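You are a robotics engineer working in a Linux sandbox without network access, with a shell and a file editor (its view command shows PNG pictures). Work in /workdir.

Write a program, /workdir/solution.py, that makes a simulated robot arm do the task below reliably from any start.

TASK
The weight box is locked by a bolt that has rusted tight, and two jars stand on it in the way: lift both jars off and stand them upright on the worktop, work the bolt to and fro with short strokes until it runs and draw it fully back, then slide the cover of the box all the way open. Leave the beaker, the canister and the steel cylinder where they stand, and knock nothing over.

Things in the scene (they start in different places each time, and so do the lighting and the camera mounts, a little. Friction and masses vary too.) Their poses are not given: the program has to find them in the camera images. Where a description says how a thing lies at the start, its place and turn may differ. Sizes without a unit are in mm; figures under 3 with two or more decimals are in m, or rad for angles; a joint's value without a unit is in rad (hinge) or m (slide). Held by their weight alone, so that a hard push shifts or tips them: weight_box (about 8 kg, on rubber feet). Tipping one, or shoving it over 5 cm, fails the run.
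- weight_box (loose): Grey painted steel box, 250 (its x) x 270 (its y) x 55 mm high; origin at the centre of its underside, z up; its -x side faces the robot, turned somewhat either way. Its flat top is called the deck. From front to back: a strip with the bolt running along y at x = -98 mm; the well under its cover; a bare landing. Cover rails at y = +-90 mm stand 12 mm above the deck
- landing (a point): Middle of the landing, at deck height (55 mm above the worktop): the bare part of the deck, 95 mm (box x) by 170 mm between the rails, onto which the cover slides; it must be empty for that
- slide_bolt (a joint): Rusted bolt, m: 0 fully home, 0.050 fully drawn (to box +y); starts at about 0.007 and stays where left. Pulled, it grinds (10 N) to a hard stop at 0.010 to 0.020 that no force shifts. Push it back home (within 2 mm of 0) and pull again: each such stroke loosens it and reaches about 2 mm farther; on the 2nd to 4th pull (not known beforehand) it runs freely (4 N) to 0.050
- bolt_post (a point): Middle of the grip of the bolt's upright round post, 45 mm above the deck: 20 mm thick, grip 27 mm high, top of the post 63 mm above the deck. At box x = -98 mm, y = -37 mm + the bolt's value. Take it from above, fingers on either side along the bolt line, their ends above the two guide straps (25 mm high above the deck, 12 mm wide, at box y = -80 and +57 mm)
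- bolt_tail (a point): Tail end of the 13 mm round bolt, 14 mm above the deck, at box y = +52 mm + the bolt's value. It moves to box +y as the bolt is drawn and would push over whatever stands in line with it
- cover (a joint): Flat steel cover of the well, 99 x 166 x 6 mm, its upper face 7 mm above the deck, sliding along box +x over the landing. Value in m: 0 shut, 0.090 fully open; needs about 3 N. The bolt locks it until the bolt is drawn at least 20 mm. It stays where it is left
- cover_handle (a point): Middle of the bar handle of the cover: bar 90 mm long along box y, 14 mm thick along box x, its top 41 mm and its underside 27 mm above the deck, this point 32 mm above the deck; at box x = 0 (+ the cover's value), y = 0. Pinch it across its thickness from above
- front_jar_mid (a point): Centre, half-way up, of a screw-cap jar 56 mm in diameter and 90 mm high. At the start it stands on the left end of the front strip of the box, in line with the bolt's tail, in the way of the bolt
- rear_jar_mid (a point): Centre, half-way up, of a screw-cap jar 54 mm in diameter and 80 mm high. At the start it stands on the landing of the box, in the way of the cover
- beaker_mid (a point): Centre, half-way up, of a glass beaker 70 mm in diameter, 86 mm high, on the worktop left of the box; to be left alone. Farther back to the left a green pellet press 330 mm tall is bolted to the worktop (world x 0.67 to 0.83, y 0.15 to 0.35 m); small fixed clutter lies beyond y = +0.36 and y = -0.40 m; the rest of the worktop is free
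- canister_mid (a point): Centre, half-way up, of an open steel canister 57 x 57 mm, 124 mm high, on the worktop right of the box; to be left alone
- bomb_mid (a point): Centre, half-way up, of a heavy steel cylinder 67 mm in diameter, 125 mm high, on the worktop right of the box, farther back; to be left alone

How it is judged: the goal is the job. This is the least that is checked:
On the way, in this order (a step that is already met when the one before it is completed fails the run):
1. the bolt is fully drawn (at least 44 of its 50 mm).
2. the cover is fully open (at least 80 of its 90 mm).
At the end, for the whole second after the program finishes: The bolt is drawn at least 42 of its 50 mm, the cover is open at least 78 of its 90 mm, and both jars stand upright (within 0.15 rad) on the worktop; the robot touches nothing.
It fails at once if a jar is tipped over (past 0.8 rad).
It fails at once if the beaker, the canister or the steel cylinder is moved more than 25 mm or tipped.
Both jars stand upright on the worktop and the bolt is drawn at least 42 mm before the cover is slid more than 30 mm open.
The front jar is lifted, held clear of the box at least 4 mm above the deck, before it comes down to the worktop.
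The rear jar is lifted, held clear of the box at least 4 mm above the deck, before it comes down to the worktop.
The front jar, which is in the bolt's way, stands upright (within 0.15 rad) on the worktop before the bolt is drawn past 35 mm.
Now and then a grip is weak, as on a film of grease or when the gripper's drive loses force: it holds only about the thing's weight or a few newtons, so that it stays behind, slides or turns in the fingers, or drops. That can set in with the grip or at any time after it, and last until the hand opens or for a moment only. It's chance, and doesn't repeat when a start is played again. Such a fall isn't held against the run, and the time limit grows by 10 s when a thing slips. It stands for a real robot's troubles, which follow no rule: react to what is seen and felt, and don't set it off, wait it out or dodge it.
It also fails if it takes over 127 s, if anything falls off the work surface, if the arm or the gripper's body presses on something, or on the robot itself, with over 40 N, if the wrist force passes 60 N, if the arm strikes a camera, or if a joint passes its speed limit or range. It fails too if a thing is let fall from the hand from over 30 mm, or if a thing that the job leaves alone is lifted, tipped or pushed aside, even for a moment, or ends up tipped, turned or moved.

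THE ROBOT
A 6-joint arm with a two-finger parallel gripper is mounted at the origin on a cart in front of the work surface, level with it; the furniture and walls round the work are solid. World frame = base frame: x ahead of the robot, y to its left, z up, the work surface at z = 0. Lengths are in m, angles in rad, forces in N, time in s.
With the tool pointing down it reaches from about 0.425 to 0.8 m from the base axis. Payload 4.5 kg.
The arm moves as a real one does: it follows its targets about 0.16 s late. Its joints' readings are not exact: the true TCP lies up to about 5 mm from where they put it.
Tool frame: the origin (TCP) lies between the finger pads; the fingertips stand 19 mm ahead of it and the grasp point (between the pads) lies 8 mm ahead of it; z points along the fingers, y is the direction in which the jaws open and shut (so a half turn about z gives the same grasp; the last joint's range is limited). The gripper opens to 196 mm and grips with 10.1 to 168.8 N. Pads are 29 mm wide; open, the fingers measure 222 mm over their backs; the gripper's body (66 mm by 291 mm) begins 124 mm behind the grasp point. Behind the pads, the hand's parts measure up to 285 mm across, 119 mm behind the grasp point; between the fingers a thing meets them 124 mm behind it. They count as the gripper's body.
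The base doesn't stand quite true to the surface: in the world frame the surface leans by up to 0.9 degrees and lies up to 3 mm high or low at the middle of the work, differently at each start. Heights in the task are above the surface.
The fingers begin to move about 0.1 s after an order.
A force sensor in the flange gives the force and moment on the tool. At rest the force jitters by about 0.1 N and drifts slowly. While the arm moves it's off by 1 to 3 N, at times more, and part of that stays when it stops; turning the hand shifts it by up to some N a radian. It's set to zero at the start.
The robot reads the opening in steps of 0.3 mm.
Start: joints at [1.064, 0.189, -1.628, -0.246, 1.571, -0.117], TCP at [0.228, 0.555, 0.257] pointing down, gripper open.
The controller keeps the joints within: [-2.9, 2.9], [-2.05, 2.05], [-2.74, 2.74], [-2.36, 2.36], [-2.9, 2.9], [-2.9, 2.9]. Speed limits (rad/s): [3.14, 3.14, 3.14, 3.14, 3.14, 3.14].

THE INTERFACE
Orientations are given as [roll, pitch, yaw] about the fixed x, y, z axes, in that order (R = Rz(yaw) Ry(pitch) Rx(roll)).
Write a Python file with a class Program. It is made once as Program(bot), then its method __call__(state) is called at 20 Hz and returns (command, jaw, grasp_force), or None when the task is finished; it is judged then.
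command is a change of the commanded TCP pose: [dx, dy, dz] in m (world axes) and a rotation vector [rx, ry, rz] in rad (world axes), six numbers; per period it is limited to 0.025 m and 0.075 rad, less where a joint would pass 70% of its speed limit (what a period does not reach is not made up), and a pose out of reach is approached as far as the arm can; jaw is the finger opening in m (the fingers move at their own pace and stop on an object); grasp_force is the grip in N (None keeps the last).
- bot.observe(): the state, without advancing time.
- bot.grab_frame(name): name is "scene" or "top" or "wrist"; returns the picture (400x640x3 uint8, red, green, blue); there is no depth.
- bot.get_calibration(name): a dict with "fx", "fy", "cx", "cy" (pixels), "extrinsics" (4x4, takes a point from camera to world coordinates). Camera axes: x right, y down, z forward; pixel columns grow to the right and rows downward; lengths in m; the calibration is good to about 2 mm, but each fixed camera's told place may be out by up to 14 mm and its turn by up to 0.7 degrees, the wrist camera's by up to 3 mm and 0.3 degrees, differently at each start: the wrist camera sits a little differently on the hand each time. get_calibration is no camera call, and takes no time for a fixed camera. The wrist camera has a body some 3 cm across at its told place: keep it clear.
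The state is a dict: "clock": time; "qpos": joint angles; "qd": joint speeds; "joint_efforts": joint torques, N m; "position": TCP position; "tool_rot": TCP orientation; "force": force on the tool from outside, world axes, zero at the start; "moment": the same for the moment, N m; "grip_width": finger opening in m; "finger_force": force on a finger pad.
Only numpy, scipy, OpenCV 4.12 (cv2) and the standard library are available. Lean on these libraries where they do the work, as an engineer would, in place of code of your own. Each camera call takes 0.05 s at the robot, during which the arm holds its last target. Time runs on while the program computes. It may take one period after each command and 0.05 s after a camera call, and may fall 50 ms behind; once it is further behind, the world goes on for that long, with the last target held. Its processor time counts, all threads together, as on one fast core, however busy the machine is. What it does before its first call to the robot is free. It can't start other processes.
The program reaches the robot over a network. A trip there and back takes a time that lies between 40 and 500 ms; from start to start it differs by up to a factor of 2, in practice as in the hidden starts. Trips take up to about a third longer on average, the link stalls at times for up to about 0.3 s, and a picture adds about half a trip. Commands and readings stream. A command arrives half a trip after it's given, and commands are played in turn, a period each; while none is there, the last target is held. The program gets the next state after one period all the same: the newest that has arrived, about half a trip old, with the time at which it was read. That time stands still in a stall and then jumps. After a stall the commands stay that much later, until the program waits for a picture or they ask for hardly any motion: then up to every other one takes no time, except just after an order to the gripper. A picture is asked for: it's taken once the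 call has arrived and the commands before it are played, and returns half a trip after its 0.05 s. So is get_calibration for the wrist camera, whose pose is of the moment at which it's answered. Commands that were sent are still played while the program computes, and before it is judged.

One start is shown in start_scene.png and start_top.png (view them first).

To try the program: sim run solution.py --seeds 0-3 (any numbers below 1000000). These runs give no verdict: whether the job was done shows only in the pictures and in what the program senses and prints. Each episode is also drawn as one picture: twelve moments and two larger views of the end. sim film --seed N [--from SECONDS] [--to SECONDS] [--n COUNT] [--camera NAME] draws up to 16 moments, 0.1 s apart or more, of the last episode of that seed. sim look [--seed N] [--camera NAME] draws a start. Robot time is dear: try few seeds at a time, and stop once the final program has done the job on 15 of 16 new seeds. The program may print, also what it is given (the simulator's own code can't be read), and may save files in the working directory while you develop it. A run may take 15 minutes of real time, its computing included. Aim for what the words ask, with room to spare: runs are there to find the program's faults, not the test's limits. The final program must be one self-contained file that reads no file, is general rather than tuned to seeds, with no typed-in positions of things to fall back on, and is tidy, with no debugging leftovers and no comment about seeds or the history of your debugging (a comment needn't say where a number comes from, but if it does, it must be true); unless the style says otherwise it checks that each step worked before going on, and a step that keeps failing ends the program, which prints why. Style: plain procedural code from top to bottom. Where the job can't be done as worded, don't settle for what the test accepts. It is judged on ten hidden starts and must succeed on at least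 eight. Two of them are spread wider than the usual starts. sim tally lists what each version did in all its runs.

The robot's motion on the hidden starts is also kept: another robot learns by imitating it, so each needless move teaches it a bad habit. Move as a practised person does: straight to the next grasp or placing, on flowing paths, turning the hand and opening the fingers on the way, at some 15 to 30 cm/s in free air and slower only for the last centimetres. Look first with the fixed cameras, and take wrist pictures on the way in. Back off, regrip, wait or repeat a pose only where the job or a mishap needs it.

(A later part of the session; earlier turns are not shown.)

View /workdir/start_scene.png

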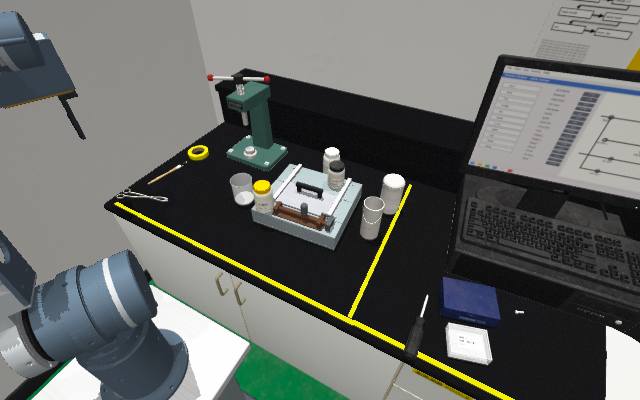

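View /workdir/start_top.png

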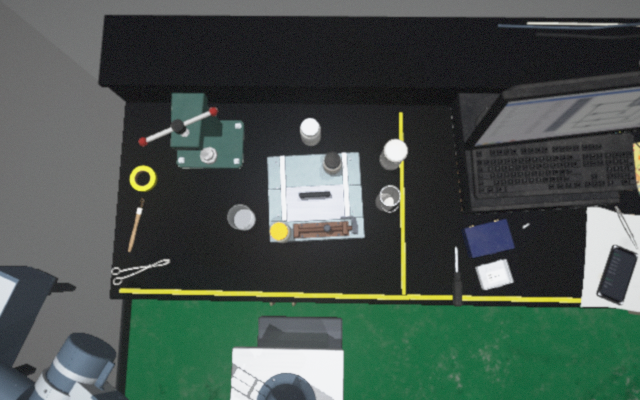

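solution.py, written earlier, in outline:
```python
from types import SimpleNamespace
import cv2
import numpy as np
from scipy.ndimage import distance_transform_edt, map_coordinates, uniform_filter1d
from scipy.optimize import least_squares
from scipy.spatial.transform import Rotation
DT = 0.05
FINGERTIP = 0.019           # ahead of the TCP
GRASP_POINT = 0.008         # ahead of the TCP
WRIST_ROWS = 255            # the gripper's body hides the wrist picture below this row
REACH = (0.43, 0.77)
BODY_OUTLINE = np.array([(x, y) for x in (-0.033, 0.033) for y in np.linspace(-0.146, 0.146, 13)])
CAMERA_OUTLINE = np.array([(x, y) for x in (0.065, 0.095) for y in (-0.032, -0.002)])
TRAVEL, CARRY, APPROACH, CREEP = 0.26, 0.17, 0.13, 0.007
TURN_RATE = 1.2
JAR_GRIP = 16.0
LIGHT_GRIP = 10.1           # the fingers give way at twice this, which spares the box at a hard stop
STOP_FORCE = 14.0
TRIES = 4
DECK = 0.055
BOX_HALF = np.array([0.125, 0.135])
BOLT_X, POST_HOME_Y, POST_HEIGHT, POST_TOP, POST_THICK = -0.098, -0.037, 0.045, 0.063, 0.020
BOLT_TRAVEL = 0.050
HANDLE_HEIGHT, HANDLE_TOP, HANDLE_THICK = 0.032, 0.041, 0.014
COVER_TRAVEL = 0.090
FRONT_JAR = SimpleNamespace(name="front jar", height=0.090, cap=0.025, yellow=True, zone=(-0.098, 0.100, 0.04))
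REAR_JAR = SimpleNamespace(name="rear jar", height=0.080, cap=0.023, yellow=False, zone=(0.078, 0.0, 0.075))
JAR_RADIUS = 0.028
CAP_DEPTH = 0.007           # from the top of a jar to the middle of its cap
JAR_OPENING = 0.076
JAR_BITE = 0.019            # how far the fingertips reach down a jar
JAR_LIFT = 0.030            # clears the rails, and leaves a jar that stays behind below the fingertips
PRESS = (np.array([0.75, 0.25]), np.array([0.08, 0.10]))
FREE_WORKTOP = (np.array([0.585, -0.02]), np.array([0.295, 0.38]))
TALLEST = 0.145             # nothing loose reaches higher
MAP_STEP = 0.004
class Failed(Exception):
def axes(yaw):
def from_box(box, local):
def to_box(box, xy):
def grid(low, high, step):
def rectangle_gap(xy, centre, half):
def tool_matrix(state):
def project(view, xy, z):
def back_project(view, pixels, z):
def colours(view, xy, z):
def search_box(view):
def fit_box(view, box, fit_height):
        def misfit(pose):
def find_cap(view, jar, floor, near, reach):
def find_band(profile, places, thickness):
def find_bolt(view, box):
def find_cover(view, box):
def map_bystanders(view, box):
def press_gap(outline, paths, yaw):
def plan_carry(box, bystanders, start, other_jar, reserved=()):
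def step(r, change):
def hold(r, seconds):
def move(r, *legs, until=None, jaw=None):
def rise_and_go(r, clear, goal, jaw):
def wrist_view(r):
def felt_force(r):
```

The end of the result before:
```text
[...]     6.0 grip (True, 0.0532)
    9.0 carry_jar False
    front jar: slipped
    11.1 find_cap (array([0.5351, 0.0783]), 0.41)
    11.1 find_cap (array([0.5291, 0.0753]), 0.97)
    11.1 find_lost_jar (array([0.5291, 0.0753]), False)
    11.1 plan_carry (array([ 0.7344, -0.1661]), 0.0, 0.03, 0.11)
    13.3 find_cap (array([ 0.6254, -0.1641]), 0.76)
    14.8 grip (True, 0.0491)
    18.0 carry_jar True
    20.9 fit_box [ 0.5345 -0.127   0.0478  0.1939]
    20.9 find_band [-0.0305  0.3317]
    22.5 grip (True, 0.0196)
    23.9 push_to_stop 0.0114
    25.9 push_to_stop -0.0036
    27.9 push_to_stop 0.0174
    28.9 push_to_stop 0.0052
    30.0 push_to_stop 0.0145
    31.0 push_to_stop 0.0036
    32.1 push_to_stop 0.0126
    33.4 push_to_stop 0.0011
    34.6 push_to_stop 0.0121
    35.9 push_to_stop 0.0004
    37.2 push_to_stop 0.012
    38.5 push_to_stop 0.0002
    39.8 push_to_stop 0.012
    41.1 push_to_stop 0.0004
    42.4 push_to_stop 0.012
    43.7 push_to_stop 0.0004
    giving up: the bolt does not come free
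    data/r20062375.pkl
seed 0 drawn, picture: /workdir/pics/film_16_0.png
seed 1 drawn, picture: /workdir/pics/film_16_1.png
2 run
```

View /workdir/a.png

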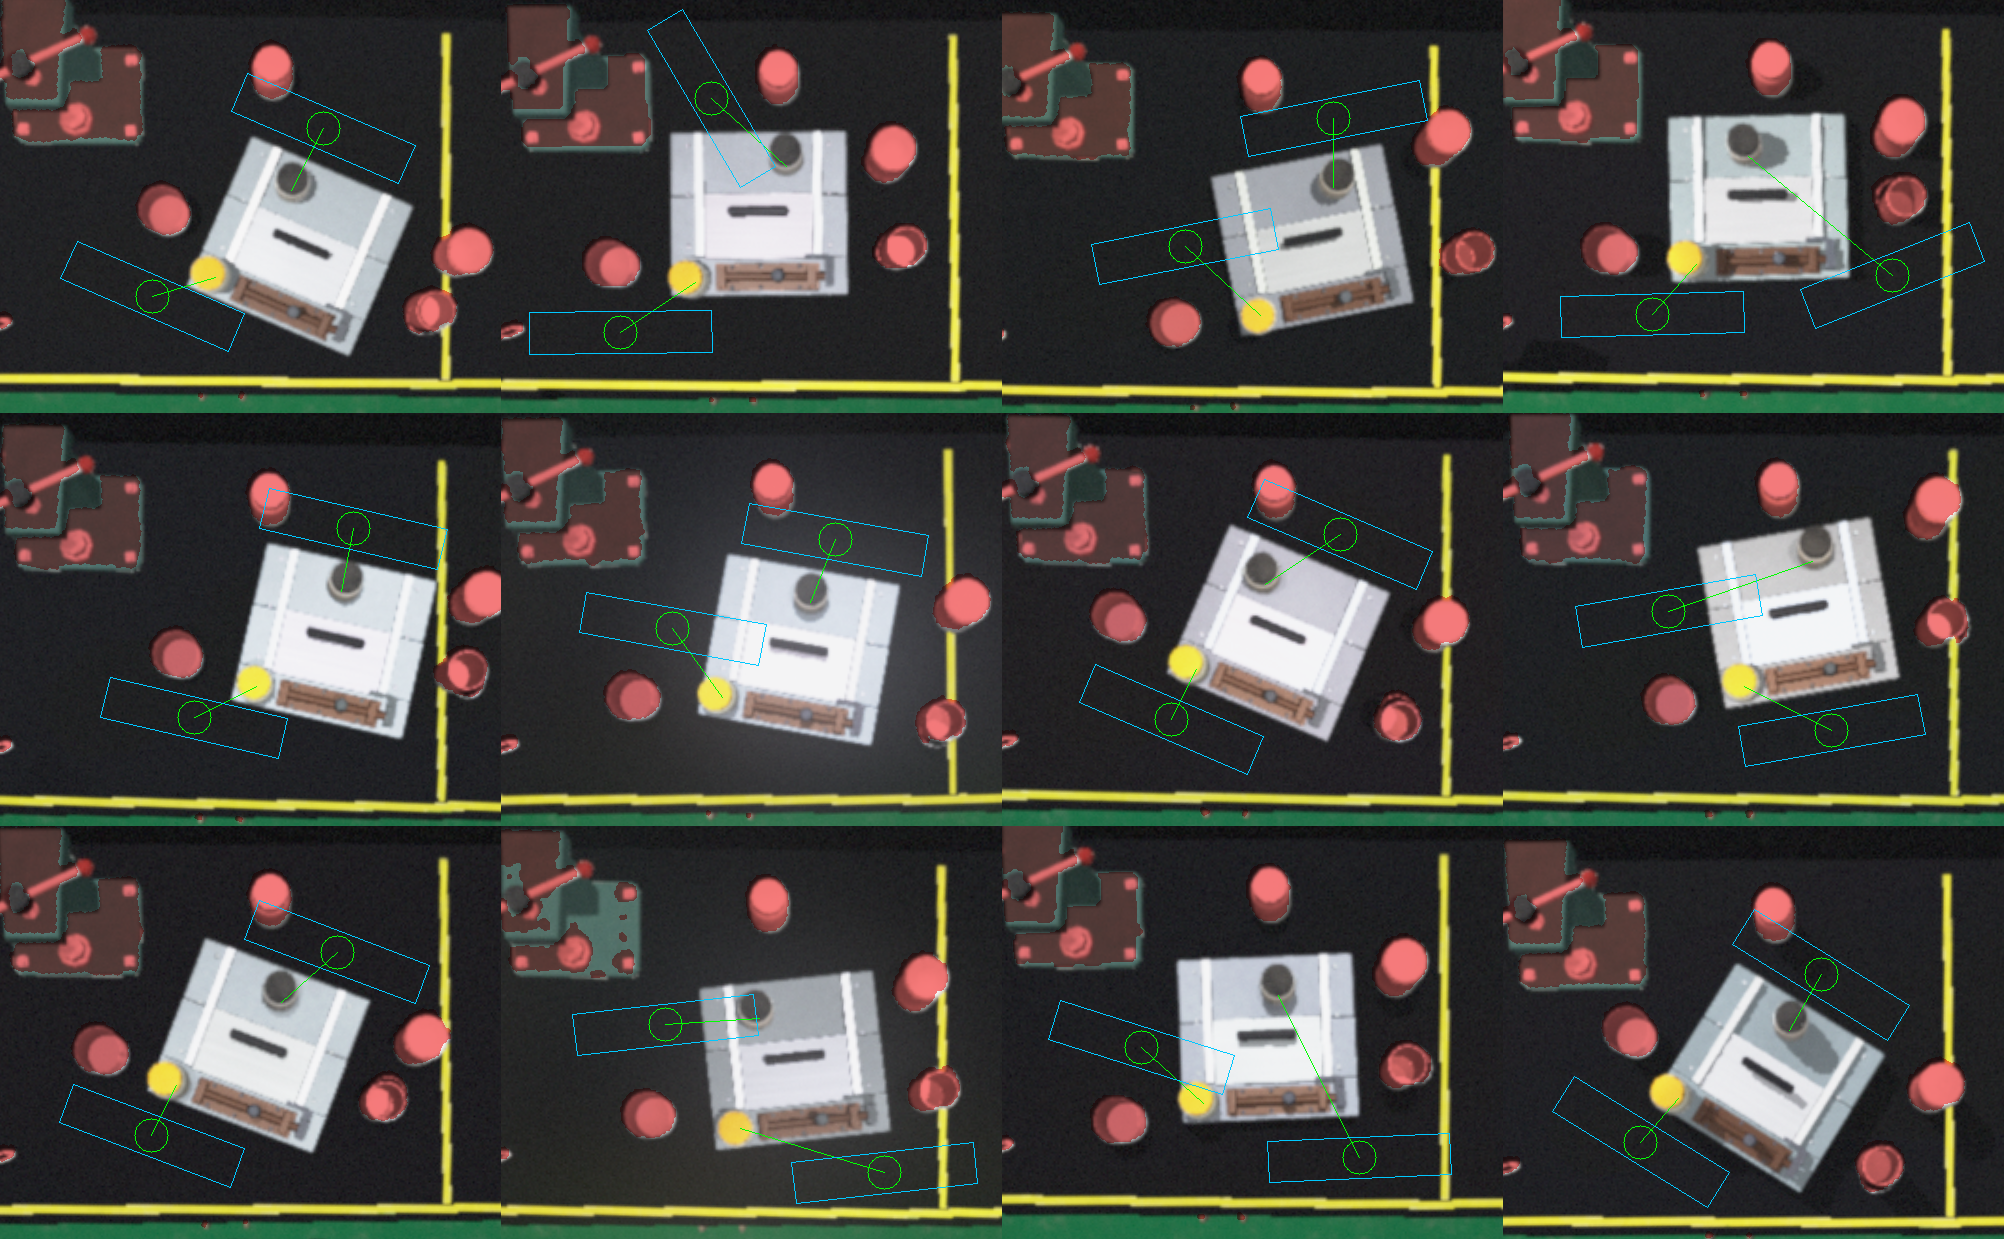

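```bash
cd /workdir; cat > lg.py <<'E'
from solution import *
import pickle,sys
np.set_printoptions(precision=1,suppress=True,linewidth=170)
log,pics,ev,b=pickle.load(open(sys.argv[1],'rb'));t0,t1=map(float,sys.argv[2:4]);st=int(sys.argv[4]) if len(sys.argv)>4 else 1
b=[o for n,o in ev if n=='fit_box' and o is not None][-1]
M=Rotation.from_euler('z',b[3]).as_matrix();o=b[:3]
for l in log[::st]:
    if t0<=l['clock']<=t1: print(l['tag'][:5] if l['tag'] else '',round(l['clock'],2),(l['position']-o)@M*1e3,(l['cmd'][:3]-o)@M*1e3,(l['force']-l['f0'])@M,round(l['grip_width']*1e3,1),round(l['finger_force'],1))
E
python3 lg.py data/r20068575.pkl 19.5 29; echo; python3 lg.py data/r20062375.pkl 22.3 30 2; echo;python3 lg.py data/r20062375.pkl 6 9.3 2
```

```text
grip 19.54 [-97.9 -31.2  67.2] [-98. -31.  53.] [-0.2 -0.2  0. ] 43.9 0.0
grip 19.59 [-98.  -31.2  62.7] [-98. -31.  53.] [-0.5  0.7 -1. ] 43.9 0.0
grip 19.64 [-98.1 -31.2  59.2] [-98. -31.  53.] [-0.8  0.7 -0.5] 43.9 0.0
grip 19.69 [-98.2 -31.1  56.8] [-98. -31.  53.] [-0.4 -0.2 -0.8] 43.9 0.0
grip 19.74 [-98.1 -31.1  55.4] [-98. -31.  53.] [-0.8 -0.3 -0. ] 43.9 0.0
grip 19.79 [-98.1 -31.   54.6] [-98. -31.  53.] [-0.7  0.1  0.1] 43.2 0.0
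grip 19.84 [-98.  -30.9  54.2] [-98. -31.  53.] [-0.4 -0.   0.1] 36.4 0.0
grip 19.89 [-97.9 -30.8  54. ] [-98. -31.  53.] [-0.5 -0.1  0.5] 27.1 0.0
push_ 19.94 [-97.9 -30.8  53.9] [-98. -30.  53.] [-1.6 -0.3  2.1] 19.6 10.1
push_ 19.99 [-97.8 -30.8  53.9] [-98.  -28.9  53. ] [-3.  -0.3  4.1] 19.6 10.1
push_ 20.04 [-97.8 -30.8  53.9] [-98.  -28.6  53. ] [-4.  -0.7  5.3] 19.6 10.1
push_ 20.09 [-97.8 -30.8  53.8] [-98. -28.  53.] [-4.4 -0.8  6. ] 19.6 10.1
push_ 20.14 [-97.8 -30.8  53.8] [-98.  -27.6  53. ] [-4.9 -1.2  6.7] 19.6 10.1
push_ 20.19 [-97.8 -30.8  53.8] [-98.  -27.3  53. ] [-4.9 -0.9  6.9] 19.6 10.1
push_ 20.24 [-97.8 -30.8  53.8] [-98.  -26.9  53. ] [-5.1 -0.9  7. ] 19.6 10.1
push_ 20.29 [-97.8 -30.8  53.8] [-98.  -26.6  53. ] [-4.9 -1.5  7. ] 19.6 10.1
push_ 20.34 [-97.8 -30.7  53.8] [-98.  -26.2  53. ] [-4.3 -3.2  7.7] 19.6 10.1
push_ 20.39 [-97.8 -30.6  53.8] [-98.  -25.9  53. ] [-3.7 -4.4  8.7] 19.6 10.1
push_ 20.44 [-97.8 -30.2  53.8] [-98.  -25.5  53. ] [-3.1 -3.9  8.9] 19.6 10.1
push_ 20.49 [-97.8 -29.6  53.8] [-98.  -25.2  53. ] [-3.3 -4.3  8.4] 19.6 10.1
push_ 20.54 [-97.8 -29.1  53.8] [-98.  -24.8  53. ] [-3.  -4.2  9. ] 19.6 10.1
push_ 20.59 [-97.8 -28.7  53.8] [-98.  -24.5  53. ] [-2.5 -4.1  8.5] 19.6 10.1
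push_ 20.64 [-97.8 -28.3  53.8] [-98.  -24.1  53. ] [-2.8 -4.5  8.6] 19.6 10.1
push_ 20.69 [-97.8 -27.9  53.8] [-98.  -23.8  53. ] [-2.8 -4.1  8.8] 19.6 10.1
push_ 20.74 [-97.8 -27.5  53.8] [-98.  -23.4  53. ] [-3.6 -4.4  8.4] 19.6 10.1
push_ 20.79 [-97.8 -27.2  53.8] [-98.  -23.1  53. ] [-3.3 -4.5  8.9] 19.6 10.1
push_ 20.84 [-97.8 -26.8  53.8] [-98.  -22.7  53. ] [-3.4 -4.4  9.1] 19.6 10.1
push_ 20.89 [-97.8 -26.5  53.8] [-98.  -22.4  53. ] [-3.4 -4.7  9.1] 19.6 10.1
push_ 20.94 [-97.8 -26.1  53.8] [-98. -22.  53.] [-3.7 -4.8  9.1] 19.6 10.1
push_ 20.99 [-97.8 -25.8  53.8] [-98.  -21.7  53. ] [-3.9 -4.9  9.3] 19.6 10.1
push_ 21.04 [-97.8 -25.6  53.8] [-98.  -21.3  53. ] [-4.3 -6.1  9.6] 19.6 10.1
push_ 21.09 [-97.8 -25.5  53.8] [-98. -21.  53.] [-4.1 -6.9  9.8] 19.6 10.1
push_ 21.14 [-97.8 -25.5  53.8] [-98.  -20.6  53. ] [-4.8 -7.9 10.3] 19.6 10.1
push_ 21.19 [-97.8 -25.4  53.8] [-98.  -20.3  53. ] [-4.7 -9.  10.6] 19.6 10.1
push_ 21.24 [-97.8 -25.3  53.8] [-98.  -19.9  53. ] [-4.8 -9.9 10.4] 19.6 10.1
push_ 21.29 [-97.8 -25.3  53.8] [-98.  -19.6  53. ] [ -4.8 -10.6  10.2] 19.6 10.1
push_ 21.34 [-97.8 -25.2  53.8] [-98.  -19.2  53. ] [ -5.  -12.   10.5] 19.6 10.1
push_ 21.39 [-97.8 -25.1  53.7] [-98.  -18.9  53. ] [ -5.3 -12.7  10.7] 19.6 10.1
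push_ 21.44 [-97.8 -25.1  53.7] [-98.  -18.5  53. ] [ -5.4 -13.6  10.9] 19.6 10.1
push_ 21.49 [-97.8 -25.   53.7] [-98.  -18.2  53. ] [ -5.5 -14.6  10.5] 19.6 10.1
push_ 21.54 [-97.8 -24.7  53.7] [-98.  -17.8  53. ] [ -5.7 -11.8  10.9] 19.6 10.1
push_ 21.59 [-97.8 -24.2  53.7] [-98.  -17.5  53. ] [ -5.2 -11.1  10.3] 19.6 10.1
push_ 21.64 [-97.8 -23.7  53.7] [-98.  -17.1  53. ] [ -5.2 -10.6  10.2] 19.6 10.1
push_ 21.69 [-97.8 -23.3  53.7] [-98.  -16.8  53. ] [ -5.3 -10.8  10.6] 19.6 10.1
push_ 21.74 [-97.8 -22.9  53.7] [-98.  -16.4  53. ] [ -5.3 -10.9  10.4] 19.6 10.1
push_ 21.79 [-97.8 -22.5  53.7] [-98.  -16.1  53. ] [ -5.4 -10.4  10.7] 19.6 10.1
push_ 21.84 [-97.8 -22.2  53.7] [-98.  -15.7  53. ] [ -5.1 -10.5  11. ] 19.6 10.1
push_ 21.89 [-97.8 -21.9  53.7] [-98.  -15.4  53. ] [ -5.7 -13.   10.9] 19.6 10.1
push_ 21.94 [-97.8 -21.8  53.7] [-98. -15.  53.] [ -6.1 -14.4  11.7] 19.6 10.1
push_ 21.99 [-97.8 -21.7  53.7] [-98. -16.  53.] [ -6.  -15.7  11.7] 19.6 10.1
push_ 22.04 [-97.8 -21.7  53.7] [-98. -18.  53.] [ -6.4 -16.6  11.8] 19.9 10.0
push_ 22.09 [-97.7 -21.6  53.7] [-98. -21.  53.] [ -6.5 -17.6  12. ] 19.9 10.0
push_ 22.14 [-97.7 -21.6  53.7] [-98. -24.  53.] [ -6.6 -18.4  12.1] 19.9 10.0
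push_ 22.19 [-97.7 -21.5  53.7] [-98. -27.  53.] [ -6.9 -19.3  12. ] 19.9 10.0
push_ 22.24 [-97.7 -21.4  53.7] [-98.  -29.7  53. ] [ -7.3 -20.2  12.3] 19.9 10.0
push_ 22.29 [-97.7 -21.2  53.6] [-98.  -31.9  53. ] [ -7.2 -20.4  12.2] 20.5 10.0
push_ 22.34 [-97.7 -20.9  53.6] [-98.  -33.6  53. ] [ -7.  -19.5  12.2] 21.1 10.0
push_ 22.39 [-97.7 -20.9  53.6] [-98. -35.  53.] [ -7.3 -19.9  12.3] 21.1 10.0
push_ 22.44 [-97.7 -21.4  53.6] [-98.  -35.9  53. ] [-10.7 -18.7  13.6] 20.2 9.9
push_ 22.49 [-97.6 -21.7  53.5] [-98.  -36.4  53. ] [-10.5 -10.6  14.6] 19.6 10.0
push_ 22.54 [-97.6 -22.   53.5] [-98.  -36.8  53. ] [-7.4 -3.1 11.5] 19.6 10.0
push_ 22.59 [-97.6 -22.4  53.5] [-98.  -37.1  53. ] [-4.1  4.3  8. ] 19.6 10.0
push_ 22.64 [-97.7 -23.7  53.5] [-98.  -37.5  53. ] [-3.   4.7  5.8] 19.6 10.1
push_ 22.69 [-97.6 -26.1  53.5] [-98.  -37.8  53. ] [-2.7  4.2  6.3] 19.6 10.1
push_ 22.74 [-97.6 -28.3  53.5] [-98.  -38.2  53. ] [-2.6  4.2  6.2] 19.6 10.1
push_ 22.79 [-97.6 -30.2  53.5] [-98.  -38.5  53. ] [-2.3  4.4  5. ] 19.6 10.1
push_ 22.84 [-97.6 -31.7  53.5] [-98.  -38.9  53. ] [-1.9  4.9  4.9] 19.6 10.1
push_ 22.89 [-97.7 -32.3  53.4] [-98.  -39.2  53. ] [-0.6 10.   3.3] 19.6 10.1
push_ 22.94 [-97.7 -32.5  53.4] [-98.  -39.6  53. ] [ 0.4 11.9  1.8] 19.6 10.1
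push_ 22.99 [-97.7 -32.6  53.4] [-98.  -39.9  53. ] [ 1.2 13.3  0.6] 19.6 10.1
push_ 23.04 [-97.7 -32.7  53.4] [-98.  -40.3  53. ] [ 2.2 14.6  0. ] 19.6 10.1
push_ 23.09 [-97.7 -32.7  53.4] [-98.  -39.3  53. ] [ 2.8 15.7 -0.7] 19.6 10.1
push_ 23.14 [-97.7 -32.8  53.4] [-98.  -37.3  53. ] [ 3.1 16.9 -1.3] 19.6 10.1
push_ 23.19 [-97.7 -32.9  53.4] [-98.  -34.3  53. ] [ 3.5 17.7 -1.7] 19.6 10.1
push_ 23.24 [-97.7 -32.9  53.4] [-98.  -31.3  53. ] [ 4.  18.6 -2.2] 19.6 10.1
push_ 23.29 [-97.7 -33.   53.4] [-98.  -28.3  53. ] [ 4.5 20.1 -2.7] 19.6 10.1
push_ 23.34 [-97.7 -33.1  53.4] [-98.  -25.5  53. ] [ 4.9 20.9 -3.3] 19.6 10.1
push_ 23.39 [-97.7 -33.3  53.4] [-98.  -23.3  53. ] [ 4.8 21.  -3.6] 20.2 10.1
push_ 23.44 [-97.7 -33.5  53.4] [-98.  -21.4  53. ] [ 4.6 20.6 -3.5] 20.5 10.1
push_ 23.49 [-97.7 -33.6  53.4] [-98. -20.  53.] [ 5.1 20.7 -3.3] 20.8 10.1
push_ 23.54 [-97.8 -33.1  53.4] [-98. -19.  53.] [ 8.3 20.1 -4.5] 19.6 10.0
push_ 23.59 [-97.9 -32.8  53.5] [-98.  -18.4  53. ] [11.8 11.1 -8.1] 19.6 10.1
push_ 23.64 [-97.9 -32.5  53.5] [-98. -18.  53.] [11.2  3.5 -9.1] 19.6 10.1
push_ 23.69 [-97.9 -32.   53.5] [-98.  -17.7  53. ] [ 9.  -4.5 -7.2] 19.6 10.1
push_ 23.74 [-97.8 -30.7  53.5] [-98.  -17.3  53. ] [ 8.5 -5.  -6. ] 19.6 10.2
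push_ 23.79 [-97.9 -28.3  53.5] [-98. -17.  53.] [ 8.3 -3.8 -4.9] 19.6 10.2
push_ 23.84 [-97.8 -26.1  53.5] [-98.  -16.6  53. ] [ 8.2 -3.9 -4.4] 19.6 10.2
push_ 23.89 [-97.8 -24.1  53.5] [-98.  -16.3  53. ] [ 7.3 -4.1 -4.5] 19.6 10.2
push_ 23.94 [-97.8 -22.4  53.5] [-98.  -15.9  53. ] [ 7.8 -3.6 -3.8] 19.6 10.2
push_ 23.99 [-97.8 -22.   53.5] [-98.  -15.6  53. ] [ 5.8 -9.6 -3.2] 19.6 10.2
push_ 24.04 [-97.8 -21.9  53.5] [-98.  -15.2  53. ] [  4.9 -11.9  -2.8] 19.6 10.2
push_ 24.09 [-97.9 -21.8  53.4] [-98.  -14.9  53. ] [  4.8 -13.6  -2.4] 19.6 10.2
push_ 24.14 [-97.8 -21.7  53.4] [-98.  -14.5  53. ] [  4.5 -15.1  -1.9] 19.6 10.2
push_ 24.19 [-97.8 -21.6  53.4] [-98.  -15.5  53. ] [  4.2 -16.3  -1.6] 19.9 10.2
push_ 24.24 [-97.8 -21.6  53.4] [-98.  -17.5  53. ] [  4.3 -17.4  -1.4] 19.9 10.2
push_ 24.29 [-97.8 -21.5  53.4] [-98.  -20.5  53. ] [  4.  -18.4  -1.4] 19.9 10.1
push_ 24.34 [-97.8 -21.4  53.4] [-98.  -23.5  53. ] [  3.7 -19.8  -0.9] 19.9 10.1
push_ 24.39 [-97.8 -21.4  53.3] [-98.  -26.1  53. ] [  3.3 -20.3  -0.8] 19.9 10.1
push_ 24.44 [-97.8 -21.2  53.3] [-98.  -28.2  53. ] [  3.1 -21.   -0.5] 20.2 10.1
push_ 24.49 [-97.8 -20.9  53.3] [-98.  -29.9  53. ] [  3.2 -20.7  -0.6] 20.8 10.1
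push_ 24.54 [-97.8 -20.6  53.3] [-98.  -31.1  53. ] [  3.1 -20.1  -0.6] 21.5 10.1
push_ 24.59 [-97.8 -20.6  53.3] [-98. -32.  53.] [  3.1 -20.   -0.2] 21.5 10.1
push_ 24.64 [-97.7 -21.1  53.3] [-98.  -32.5  53. ] [ -0.7 -19.    1.1] 20.5 10.0
push_ 24.69 [-97.7 -21.6  53.2] [-98.  -32.9  53. ] [ -3.  -11.4   4.6] 19.6 10.1
push_ 24.74 [-97.7 -21.9  53.2] [-98.  -33.2  53. ] [-1.6 -4.9  3. ] 19.6 10.1
push_ 24.79 [-97.7 -22.2  53.3] [-98.  -33.6  53. ] [ 1.5  2.6 -0.5] 19.6 10.0
push_ 24.84 [-97.8 -23.1  53.3] [-98.  -33.9  53. ] [ 4.8  5.8 -3.5] 19.6 10.0
push_ 24.89 [-97.8 -25.   53.3] [-98.  -34.3  53. ] [ 4.9  4.6 -5. ] 19.6 10.0
push_ 24.94 [-97.8 -26.8  53.3] [-98.  -34.6  53. ] [ 5.4  4.7 -5.7] 19.6 10.0
push_ 24.99 [-97.8 -28.3  53.3] [-98. -35.  53.] [ 5.6  3.6 -5.7] 19.6 10.0
push_ 25.04 [-97.8 -29.4  53.3] [-98.  -35.3  53. ] [ 6.   4.  -6.1] 19.6 10.0
push_ 25.09 [-97.8 -30.2  53.3] [-98.  -35.7  53. ] [ 5.9  4.7 -6.4] 19.6 10.0
push_ 25.14 [-97.8 -30.8  53.3] [-98. -36.  53.] [ 6.1  4.1 -6. ] 19.6 10.0
push_ 25.19 [-97.8 -31.3  53.3] [-98.  -36.4  53. ] [ 6.1  4.5 -6.3] 19.6 10.0
push_ 25.24 [-97.8 -31.7  53.3] [-98.  -36.7  53. ] [ 6.3  4.2 -6. ] 19.6 10.0
push_ 25.29 [-97.8 -32.   53.2] [-98.  -37.1  53. ] [ 6.5  6.1 -6.5] 19.6 10.0
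push_ 25.34 [-97.8 -32.1  53.3] [-98.  -37.4  53. ] [ 6.4  7.2 -7.1] 19.6 10.0
push_ 25.39 [-97.8 -32.2  53.3] [-98.  -37.8  53. ] [ 7.1  8.1 -7.6] 19.6 10.0
push_ 25.44 [-97.8 -32.3  53.3] [-98.  -38.1  53. ] [ 7.5  9.2 -8.1] 19.6 10.0
push_ 25.49 [-97.8 -32.4  53.3] [-98.  -38.5  53. ] [ 8.1 10.6 -8.4] 19.6 10.0
push_ 25.54 [-97.8 -32.4  53.2] [-98.  -38.8  53. ] [ 8.4 11.2 -8.9] 19.6 10.0
push_ 25.59 [-97.8 -32.5  53.2] [-98.  -39.2  53. ] [ 9.1 12.3 -9.3] 19.6 10.0
push_ 25.64 [-97.8 -32.6  53.2] [-98.  -39.5  53. ] [  9.1  13.4 -10.2] 19.6 10.0
push_ 25.69 [-97.8 -32.6  53.2] [-98.  -39.9  53. ] [  9.6  14.3 -10.4] 19.6 10.1
push_ 25.74 [-97.8 -32.7  53.2] [-98.  -38.9  53. ] [ 10.3  15.6 -10.8] 19.6 10.1
push_ 25.79 [-97.8 -32.7  53.2] [-98.  -36.9  53. ] [ 10.7  16.3 -11.6] 19.6 10.1
push_ 25.84 [-97.8 -32.8  53.2] [-98.  -33.9  53. ] [ 11.   17.3 -11.9] 19.6 10.1
push_ 25.89 [-97.8 -32.9  53.2] [-98.  -30.9  53. ] [ 11.5  18.6 -12.6] 19.6 10.1
push_ 25.94 [-97.8 -32.9  53.2] [-98.  -28.1  53. ] [ 12.3  19.4 -13.2] 19.6 10.1
push_ 25.99 [-97.9 -33.   53.2] [-98.  -25.8  53. ] [ 12.5  20.2 -13.6] 19.6 10.1
push_ 26.04 [-97.9 -33.1  53.2] [-98. -24.  53.] [ 12.9  20.8 -13.7] 19.9 10.1
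push_ 26.09 [-97.9 -33.3  53.2] [-98.  -22.6  53. ] [ 13.   20.2 -13.8] 20.2 10.0
push_ 26.14 [-97.9 -33.3  53.2] [-98.  -21.6  53. ] [ 13.1  20.4 -14. ] 20.2 10.1
push_ 26.19 [-97.9 -32.9  53.2] [-98.  -20.9  53. ] [ 13.3  15.8 -13. ] 19.6 10.1
push_ 26.24 [-98.  -32.8  53.3] [-98.  -20.6  53. ] [ 14.9   9.7 -14.8] 19.6 10.1
push_ 26.29 [-98.1 -32.5  53.3] [-98.  -20.2  53. ] [ 15.    3.1 -15.5] 19.6 10.1
push_ 26.34 [-98.  -31.9  53.3] [-98.  -19.9  53. ] [ 14.   -4.3 -14.2] 19.6 10.1
push_ 26.39 [-98.1 -30.7  53.3] [-98.  -19.5  53. ] [ 13.7  -5.5 -12.6] 19.6 10.1
push_ 26.44 [-98.1 -28.6  53.3] [-98.  -19.2  53. ] [ 12.8  -4.7 -12.3] 19.6 10.1
push_ 26.49 [-98.1 -26.7  53.3] [-98.  -18.8  53. ] [ 12.3  -3.9 -11.4] 19.6 10.1
push_ 26.54 [-98.1 -25.1  53.3] [-98.  -18.5  53. ] [ 12.2  -3.6 -11.7] 19.6 10.1
push_ 26.59 [-98.1 -23.8  53.3] [-98.  -18.1  53. ] [ 11.6  -4.4 -11.1] 19.6 10.1
push_ 26.64 [-98.1 -22.9  53.3] [-98.  -17.8  53. ] [ 11.8  -4.  -11.4] 19.6 10.1
push_ 26.69 [-98.1 -22.3  53.3] [-98.  -17.4  53. ] [ 11.5  -5.  -11.1] 19.6 10.1
push_ 26.74 [-98.  -22.1  53.3] [-98.  -17.1  53. ] [ 11.   -7.2 -10.6] 19.6 10.2
push_ 26.79 [-98.  -22.1  53.3] [-98.  -16.7  53. ] [ 10.4  -8.4 -10.3] 19.6 10.2
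push_ 26.84 [-98.  -22.   53.3] [-98.  -16.4  53. ] [10.  -9.7 -9.5] 19.6 10.2
push_ 26.89 [-98.  -21.9  53.3] [-98. -16.  53.] [  9.7 -10.5  -9.2] 19.6 10.2
push_ 26.94 [-98.  -21.8  53.3] [-98.  -15.7  53. ] [  9.2 -11.6  -8.9] 19.6 10.2
push_ 26.99 [-98.  -21.8  53.3] [-98.  -15.3  53. ] [  8.8 -12.9  -8.5] 19.6 10.2
push_ 27.04 [-98.  -21.7  53.3] [-98. -15.  53.] [  8.6 -14.   -7.7] 19.6 10.2
push_ 27.09 [-98.  -21.7  53.3] [-98.  -14.6  53. ] [  8.5 -14.9  -7.8] 19.6 10.2
push_ 27.14 [-98.  -21.6  53.3] [-98.  -15.6  53. ] [  8.1 -16.1  -7.7] 19.6 10.2
push_ 27.19 [-98.  -21.6  53.3] [-98.  -17.6  53. ] [  7.6 -17.   -7. ] 19.9 10.2
push_ 27.24 [-98.  -21.5  53.2] [-98.  -20.6  53. ] [  7.3 -17.6  -7. ] 19.9 10.2
push_ 27.29 [-98.  -21.5  53.2] [-98.  -23.5  53. ] [  7.4 -18.7  -7. ] 19.9 10.2
push_ 27.34 [-98.  -21.4  53.2] [-98.  -25.8  53. ] [  7.1 -19.6  -6.6] 19.9 10.2
push_ 27.39 [-98.  -21.3  53.2] [-98.  -27.7  53. ] [  6.7 -20.6  -6.8] 19.9 10.2
push_ 27.44 [-98.  -21.1  53.2] [-98.  -29.2  53. ] [  6.5 -20.8  -6.3] 20.2 10.2
push_ 27.49 [-98.  -20.8  53.2] [-98.  -30.3  53. ] [  6.8 -19.9  -6. ] 20.8 10.1
push_ 27.54 [-98.  -20.8  53.2] [-98. -31.  53.] [  6.8 -20.2  -6.3] 20.8 10.2
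push_ 27.59 [-97.9 -21.3  53.2] [-98.  -31.4  53. ] [  2.8 -19.   -4.3] 19.9 10.1
push_ 27.64 [-97.9 -21.6  53.1] [-98.  -31.7  53. ] [  0.5 -10.9  -0.9] 19.6 10.1
push_ 27.69 [-97.9 -21.9  53.1] [-98.  -32.1  53. ] [ 2.2 -3.9 -2.8] 19.6 10.1
push_ 27.74 [-97.9 -22.2  53.1] [-98.  -32.4  53. ] [ 4.7  2.7 -5.4] 19.6 10.1
push_ 27.79 [-97.9 -23.   53.1] [-98.  -32.8  53. ] [ 6.6  5.4 -7.8] 19.6 10.1
push_ 27.84 [-98.  -24.7  53.1] [-98.  -33.1  53. ] [ 6.8  4.1 -8.4] 19.6 10.1
push_ 27.89 [-97.9 -26.3  53.1] [-98.  -33.5  53. ] [ 7.6  4.2 -8.9] 19.6 10.1
push_ 27.94 [-97.9 -27.5  53.1] [-98.  -33.8  53. ] [ 7.4  3.7 -9.2] 19.6 10.1
push_ 27.99 [-97.9 -28.5  53.1] [-98.  -34.2  53. ] [ 7.6  4.3 -9.3] 19.6 10.1
push_ 28.04 [-97.9 -29.2  53.1] [-98.  -34.5  53. ] [ 8.   4.3 -9. ] 19.6 10.1
push_ 28.09 [-97.9 -29.7  53.1] [-98.  -34.9  53. ] [ 8.1  4.7 -9.7] 19.6 10.1
push_ 28.14 [-97.9 -30.2  53.1] [-98.  -35.2  53. ] [ 8.1  4.9 -9.9] 19.6 10.1
push_ 28.19 [-98.  -30.6  53.1] [-98.  -35.6  53. ] [ 7.9  4.4 -9.5] 19.6 10.1
push_ 28.24 [-97.9 -31.   53.1] [-98.  -35.9  53. ] [  8.    4.4 -10. ] 19.6 10.1
push_ 28.29 [-97.9 -31.3  53.1] [-98.  -36.3  53. ] [ 8.   4.8 -9.7] 19.6 10.1
push_ 28.34 [-97.9 -31.7  53.1] [-98.  -36.6  53. ] [ 8.1  4.9 -9.7] 19.6 10.1
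push_ 28.39 [-98.  -32.   53.1] [-98. -37.  53.] [  8.5   5.8 -10.2] 19.6 10.1
push_ 28.44 [-98.  -32.1  53.1] [-98.  -37.3  53. ] [  8.8   6.6 -10.5] 19.6 10.1
push_ 28.49 [-98.  -32.2  53.1] [-98.  -37.7  53. ] [  9.4   7.6 -11. ] 19.6 10.1
push_ 28.54 [-98.  -32.3  53.1] [-98. -38.  53.] [  9.9   8.7 -11.4] 19.6 10.1
push_ 28.59 [-98.  -32.3  53.1] [-98.  -38.4  53. ] [ 10.    9.7 -11.8] 19.6 10.1
push_ 28.64 [-98.  -32.4  53.1] [-98.  -38.7  53. ] [ 10.2  10.8 -12.1] 19.6 10.1
push_ 28.69 [-98.  -32.5  53.1] [-98.  -39.1  53. ] [ 10.6  11.9 -12.4] 19.6 10.1
push_ 28.74 [-98.  -32.5  53.1] [-98.  -39.4  53. ] [ 10.8  12.9 -12.7] 19.6 10.1
push_ 28.79 [-98.  -32.6  53.1] [-98.  -39.8  53. ] [ 11.3  14.1 -13.1] 19.6 10.1
push_ 28.84 [-98.  -32.7  53.1] [-98.  -38.8  53. ] [ 11.5  15.3 -13.7] 19.6 10.1
push_ 28.89 [-98.  -32.7  53.1] [-98.  -36.8  53. ] [ 12.1  16.2 -13.9] 19.6 10.1
push_ 28.94 [-98.  -32.8  53.1] [-98.  -33.8  53. ] [ 12.4  17.4 -14.3] 19.6 10.1
push_ 28.99 [-98.  -32.8  53.1] [-98.  -30.8  53. ] [ 12.9  18.2 -14.7] 19.6 10.1

grip 22.37 [-98.  -30.5  54.4] [-98.  -30.5  53. ] [-0.1  0.4  0.3] 39.2 0.0
grip 22.47 [-97.8 -30.7  54.1] [-98.  -30.5  53. ] [ 0.6 -4.7 -0.2] 19.9 2.4
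push_ 22.57 [-97.8 -30.7  54. ] [-98.  -28.7  53. ] [-2.6  0.1  3.8] 19.6 10.1
push_ 22.67 [-97.7 -30.7  54. ] [-98. -28.  53.] [-3.7 -0.3  5.4] 19.6 10.1
push_ 22.77 [-97.7 -30.7  54. ] [-98.  -27.3  53. ] [-4.4 -0.2  6.6] 19.6 10.1
push_ 22.87 [-97.7 -30.7  54. ] [-98.  -26.6  53. ] [-4.5 -0.2  6.6] 19.6 10.1
push_ 22.97 [-97.7 -30.7  54. ] [-98.  -25.9  53. ] [-4.4 -2.2  6.9] 19.6 10.1
push_ 23.07 [-97.7 -30.4  53.9] [-98.  -25.2  53. ] [-4.7 -3.4  9.5] 19.6 10.1
push_ 23.17 [-97.7 -29.7  53.9] [-98.  -24.5  53. ] [-5.  -4.  10.1] 19.6 10.1
push_ 23.27 [-97.7 -28.9  53.9] [-98.  -23.8  53. ] [-5.2 -3.7 10.1] 19.6 10.1
push_ 23.37 [-97.7 -28.2  53.9] [-98.  -23.1  53. ] [-5.4 -4.2 10.2] 19.6 10.1
push_ 23.47 [-97.7 -27.5  53.9] [-98.  -22.4  53. ] [-5.3 -4.1 10.3] 19.6 10.1
push_ 23.57 [-97.7 -26.8  53.9] [-98.  -21.7  53. ] [-5.7 -3.8 10. ] 19.6 10.1
push_ 23.67 [-97.8 -26.3  54. ] [-98. -21.  53.] [-3.8 -6.6  7.5] 19.6 10.1
push_ 23.77 [-97.8 -26.   54. ] [-98.  -20.3  53. ] [ -0.2 -10.6   2.9] 19.6 10.1
push_ 23.87 [-97.9 -25.8  54.1] [-98.  -19.6  53. ] [  2.5 -14.5  -1.7] 19.6 10.1
push_ 23.97 [-97.9 -25.6  54.2] [-98.  -22.6  53. ] [  6.1 -18.4  -6. ] 19.9 10.1
push_ 24.07 [-98.  -25.2  54.2] [-98.  -28.5  53. ] [  7.  -20.2  -8.3] 20.5 10.1
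push_ 24.17 [-98.  -24.5  54.2] [-98.  -32.9  53. ] [  6.8 -20.   -8. ] 21.8 10.1
push_ 24.27 [-98.  -23.8  54.2] [-98.  -35.5  53. ] [  6.8 -20.4  -7.9] 23.0 10.1
push_ 24.37 [-98.  -23.3  54.2] [-98.  -36.6  53. ] [  7.2 -20.4  -8.1] 23.9 10.1
push_ 24.47 [-98.  -24.3  54.3] [-98.  -37.3  53. ] [  8.8 -19.2 -11.7] 22.1 10.1
push_ 24.57 [-97.7 -26.4  53.8] [-98. -38.  53.] [-8.7  5.5 14. ] 19.6 10.1
push_ 24.67 [-97.7 -30.   53.8] [-98.  -38.7  53. ] [-8.2  5.1 13.2] 19.6 10.1
push_ 24.77 [-97.7 -33.2  53.8] [-98.  -39.4  53. ] [-7.3  4.3 12.5] 19.6 10.1
push_ 24.87 [-97.6 -35.1  53.8] [-98.  -40.1  53. ] [-8.1  4.6 13. ] 19.6 10.1
push_ 24.97 [-97.6 -36.2  53.8] [-98.  -40.8  53. ] [-7.8  4.5 12.5] 19.6 10.1
push_ 25.07 [-97.6 -36.9  53.8] [-98.  -41.5  53. ] [-7.8  4.5 12.8] 19.6 10.1
push_ 25.17 [-97.6 -37.7  53.8] [-98.  -42.2  53. ] [-7.8  4.7 13. ] 19.6 10.1
push_ 25.27 [-97.6 -38.4  53.8] [-98.  -42.9  53. ] [-7.6  4.6 13. ] 19.6 10.1
push_ 25.37 [-97.6 -38.9  53.8] [-98.  -43.6  53. ] [-9.1  6.8 14.7] 19.6 10.1
push_ 25.47 [-97.5 -39.2  53.6] [-98.  -44.3  53. ] [-10.5   9.7  16.9] 19.6 10.1
push_ 25.57 [-97.4 -39.4  53.5] [-98. -45.  53.] [-10.5  11.3  17.2] 19.6 10.1
push_ 25.67 [-97.3 -40.   53.5] [-98.  -45.7  53. ] [-10.2  11.2  17.2] 19.6 10.1
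push_ 25.77 [-97.3 -40.5  53.4] [-98.  -46.4  53. ] [-9.9 12.8 17. ] 19.6 10.1
push_ 25.87 [-97.1 -40.6  53.2] [-98.  -47.1  53. ] [-9.5 15.  16.7] 19.6 10.1
push_ 25.97 [-96.9 -40.7  53. ] [-98.  -44.1  53. ] [-8.9 17.  17.2] 19.6 10.1
push_ 26.07 [-96.7 -40.8  52.8] [-98.  -38.1  53. ] [-8.5 18.8 17.3] 19.6 10.1
push_ 26.17 [-96.6 -40.9  52.6] [-98.  -33.3  53. ] [-8.8 20.5 16.8] 19.6 10.1
push_ 26.27 [-96.5 -41.4  52.5] [-98.  -30.3  53. ] [-9.  20.6 17.7] 20.5 10.1
push_ 26.37 [-96.5 -41.8  52.5] [-98.  -28.8  53. ] [-9.3 21.  17.8] 21.5 10.1
push_ 26.47 [-96.4 -40.8  52.4] [-98.  -28.1  53. ] [-5.  18.2 14.8] 19.6 11.8
push_ 26.57 [-96.7 -39.   52.9] [-98.  -27.4  53. ] [ 10.4  -6.  -10.6] 19.6 10.1
push_ 26.67 [-96.7 -34.6  52.8] [-98.  -26.7  53. ] [ 9.6 -4.  -7.6] 19.6 10.1
push_ 26.77 [-96.7 -31.   52.8] [-98. -26.  53.] [ 9.4 -4.2 -6.8] 19.6 10.1
push_ 26.87 [-96.7 -28.7  52.8] [-98.  -25.3  53. ] [ 9.5 -4.1 -7.3] 19.6 10.1
push_ 26.97 [-96.7 -27.5  52.8] [-98.  -24.6  53. ] [ 9.4 -3.9 -7.6] 19.6 10.1
push_ 27.07 [-96.7 -26.7  52.8] [-98.  -23.9  53. ] [ 9.5 -4.1 -7.3] 19.6 10.1
push_ 27.17 [-96.7 -25.9  52.8] [-98.  -23.2  53. ] [ 9.7 -4.4 -7.5] 19.6 10.1
push_ 27.27 [-96.8 -25.5  52.9] [-98.  -22.5  53. ] [ 11.9  -8.7 -11.9] 19.6 10.1
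push_ 27.37 [-96.9 -25.3  53. ] [-98.  -21.8  53. ] [ 13.4 -11.5 -14.3] 19.6 10.1
push_ 27.47 [-96.9 -24.7  53. ] [-98.  -21.1  53. ] [ 12.9 -10.6 -13.8] 19.6 10.1
push_ 27.57 [-96.9 -24.   53. ] [-98.  -20.4  53. ] [ 12.8 -10.7 -13.7] 19.6 10.1
push_ 27.67 [-96.9 -23.3  53. ] [-98.  -19.7  53. ] [ 13.1 -10.9 -13.3] 19.6 10.1
push_ 27.77 [-96.9 -22.6  53. ] [-98. -19.  53.] [ 12.8 -10.5 -13.4] 19.6 10.1
push_ 27.87 [-97.1 -22.3  53.2] [-98.  -18.3  53. ] [ 12.9 -13.3 -14.7] 19.6 10.1
push_ 27.97 [-97.3 -22.2  53.3] [-98.  -21.3  53. ] [ 12.9 -15.6 -15. ] 19.6 10.1
push_ 28.07 [-97.5 -22.1  53.4] [-98.  -27.3  53. ] [ 12.5 -17.8 -14.7] 19.6 10.1
push_ 28.17 [-97.7 -21.9  53.6] [-98.  -32.9  53. ] [ 10.9 -19.  -14.4] 19.6 10.2
push_ 28.27 [-97.9 -21.4  53.6] [-98.  -36.6  53. ] [ 10.  -19.1 -13.3] 19.6 10.1
push_ 28.37 [-98.1 -21.1  53.5] [-98.  -38.7  53. ] [  9.3 -18.8 -12.7] 19.6 10.2
push_ 28.47 [-98.  -21.4  53.4] [-98.  -39.5  53. ] [ 4.4 -6.1 -5.7] 19.6 10.1
push_ 28.57 [-97.8 -23.9  53.2] [-98.  -40.2  53. ] [-6.   4.6  7.7] 19.6 10.1
push_ 28.67 [-97.8 -28.8  53.2] [-98.  -40.9  53. ] [-5.2  4.5  6.5] 19.6 10.1
push_ 28.77 [-97.8 -33.   53.2] [-98.  -41.6  53. ] [-4.4  4.6  7.1] 19.6 10.1
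push_ 28.87 [-97.5 -34.3  52.7] [-98.  -42.3  53. ] [-9.9 16.9 15.7] 19.6 10.1
push_ 28.97 [-97.1 -34.6  52.4] [-98.  -39.3  53. ] [-9.5 20.6 15.7] 19.6 10.1
push_ 29.07 [-97.  -35.3  52.3] [-98.  -33.3  53. ] [-9.9 21.  16.3] 20.8 10.1
push_ 29.17 [-97.  -36.   52.3] [-98.  -27.3  53. ] [-10.1  21.2  16.6] 22.4 10.1
push_ 29.27 [-97.  -36.7  52.3] [-98.  -22.8  53. ] [-10.4  20.8  16.4] 23.6 10.1
push_ 29.37 [-97.  -37.1  52.3] [-98. -20.  53.] [-10.6  21.4  16.5] 24.6 10.1
push_ 29.47 [-96.9 -36.1  52.1] [-98.  -18.7  53. ] [-8.2 19.5 16.9] 22.7 10.0
push_ 29.57 [-97.1 -33.6  52.6] [-98. -18.  53.] [  9.   -5.9 -10.2] 19.6 10.1
push_ 29.67 [-97.1 -28.9  52.6] [-98.  -17.3  53. ] [ 9.9 -4.4 -9.9] 19.6 10.1
push_ 29.77 [-97.2 -24.1  52.6] [-98.  -16.6  53. ] [ 8.4 -3.8 -9.9] 19.6 10.1
push_ 29.87 [-97.4 -21.4  52.8] [-98.  -15.9  53. ] [ 12.  -12.7 -14.7] 19.6 10.1
push_ 29.97 [-97.9 -21.1  53.3] [-98.  -16.5  53. ] [ 11.4 -18.5 -16. ] 19.6 10.2

carry 6.05 [-99.3 100.1  89.4] [-99.8 100.   91. ] [-0.3 -0.   1.8] 53.2 15.5
carry 6.15 [-99.3 100.1  89.4] [-99.8 100.   98.3] [-0.5 -0.1  2.5] 53.2 15.7
carry 6.25 [-99.3 100.1  89.3] [-98.8 100.7 108.6] [-0.6  0.1  3.4] 53.2 15.8
carry 6.35 [-99.3 100.1  89.3] [-93.6 104.4 115.9] [-0.7 -0.2  3.6] 53.2 15.8
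carry 6.45 [-99.3 100.1  89.3] [-83.  112.1 118.3] [-0.4 -0.3  4.4] 53.2 15.9
carry 6.55 [-100.3  100.7   89.7] [-69.8 121.6 118.5] [ 0.2  0.1 -3. ] 53.2 15.1
carry 6.65 [-100.7  100.9   94.5] [-56.5 131.2 118.5] [-0.1 -0.8 -3.3] 53.2 15.1
carry 6.75 [-99.5 101.  103.3] [-43.2 140.8 118.5] [-0.2 -1.3 -1.8] 53.2 15.1
carry 6.85 [-95.4 103.5 111.3] [-29.9 150.5 118.5] [-1.3 -0.9 -2.3] 53.2 15.1
carry 6.95 [-86.7 109.2 116.9] [-16.6 160.1 118.5] [-2.2 -0.7 -0.7] 53.2 15.1
carry 7.05 [-75.2 117.5 118.6] [ -3.3 169.7 118.5] [ 0.5 -1.1 -2.1] 53.2 15.1
carry 7.15 [-62.9 127.1 118.6] [ 10.  179.3 118.5] [-0.4  1.1 -1.9] 53.2 15.1
carry 7.25 [-49.7 136.6 118.7] [ 22.3 188.2 117.6] [-0.4 -1.  -2.4] 53.2 15.1
carry 7.35 [-36.5 146.2 118.7] [ 30.4 194.1 112.7] [-1.8 -1.1 -1.6] 53.2 15.1
carry 7.45 [-23.3 155.8 118.6] [ 33.1 196.  102.7] [ 0.2 -0.6 -1. ] 47.9 17.8
carry 7.55 [ -9.9 165.4 118.7] [ 33.3 196.1  90.4] [-0.9 -1.5 -2.1] 47.9 17.7
carry 7.65 [  3.8 174.9 119. ] [ 33.3 196.1  78. ] [-0.5 -1.5 -1.5] 47.9 17.7
carry 7.75 [ 16.3 184.  118.3] [ 33.3 196.1  65.5] [ 0.  -1.4  0.3] 47.9 17.7
carry 7.85 [ 25.7 191.  114.6] [ 33.3 196.1  53.2] [ 0.4  1.3 -0.9] 47.9 17.7
carry 7.95 [ 31.3 194.6 107.3] [ 33.3 196.1  43.1] [ 2.  0. -0.] 47.9 17.7
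carry 8.05 [ 33.5 195.9  96.7] [ 33.3 196.1  37.8] [-0.2  1.  -2. ] 47.9 17.7
carry 8.15 [ 33.9 196.3  84.6] [ 33.3 196.1  36.3] [ 0.7 -1.2 -1.4] 47.9 17.7
carry 8.25 [ 34.1 196.4  72.2] [ 33.3 196.1  35.6] [-0.8  0.  -1.8] 47.9 17.7
carry 8.35 [ 34.1 196.4  59.9] [ 33.3 196.1  34.9] [-0.4 -0.2 -2.1] 47.9 17.7
carry 8.45 [ 33.9 196.5  49. ] [ 33.3 196.1  34.2] [ 1.  -0.4 -3.1] 47.9 17.7
carry 8.55 [ 33.9 196.5  42. ] [ 33.3 196.1  34. ] [-1.2  1.7 16.3] 47.9 18.4
carry 8.65 [ 37.  195.9  41.8] [ 33.3 196.1  35.5] [-3.8  0.6 24.4] 47.9 18.2
carry 8.75 [ 38.3 195.7  41.7] [ 33.3 196.1  38.8] [-4.6  0.3 29.9] 47.9 18.5
carry 8.85 [ 39.1 195.5  41.6] [ 33.3 196.1  41.4] [-5.4  0.3 33.8] 47.9 18.7
carry 8.95 [ 39.6 195.4  41.5] [ 33.3 196.1  42. ] [-6.2  0.5 37.2] 47.9 19.0
relea 9.05 [ 39.9 195.4  41.5] [ 33.3 196.1  42. ] [-5.9  0.7 37. ] 47.9 18.9
relea 9.15 [ 39.6 195.4  41.6] [ 33.3 196.1  42. ] [ 1.2 -0.5 28.9] 47.9 18.5
relea 9.25 [ 37.8 195.7  41.8] [ 33.3 196.1  43.4] [ 3.5 -0.7 14.4] 47.9 17.8
```

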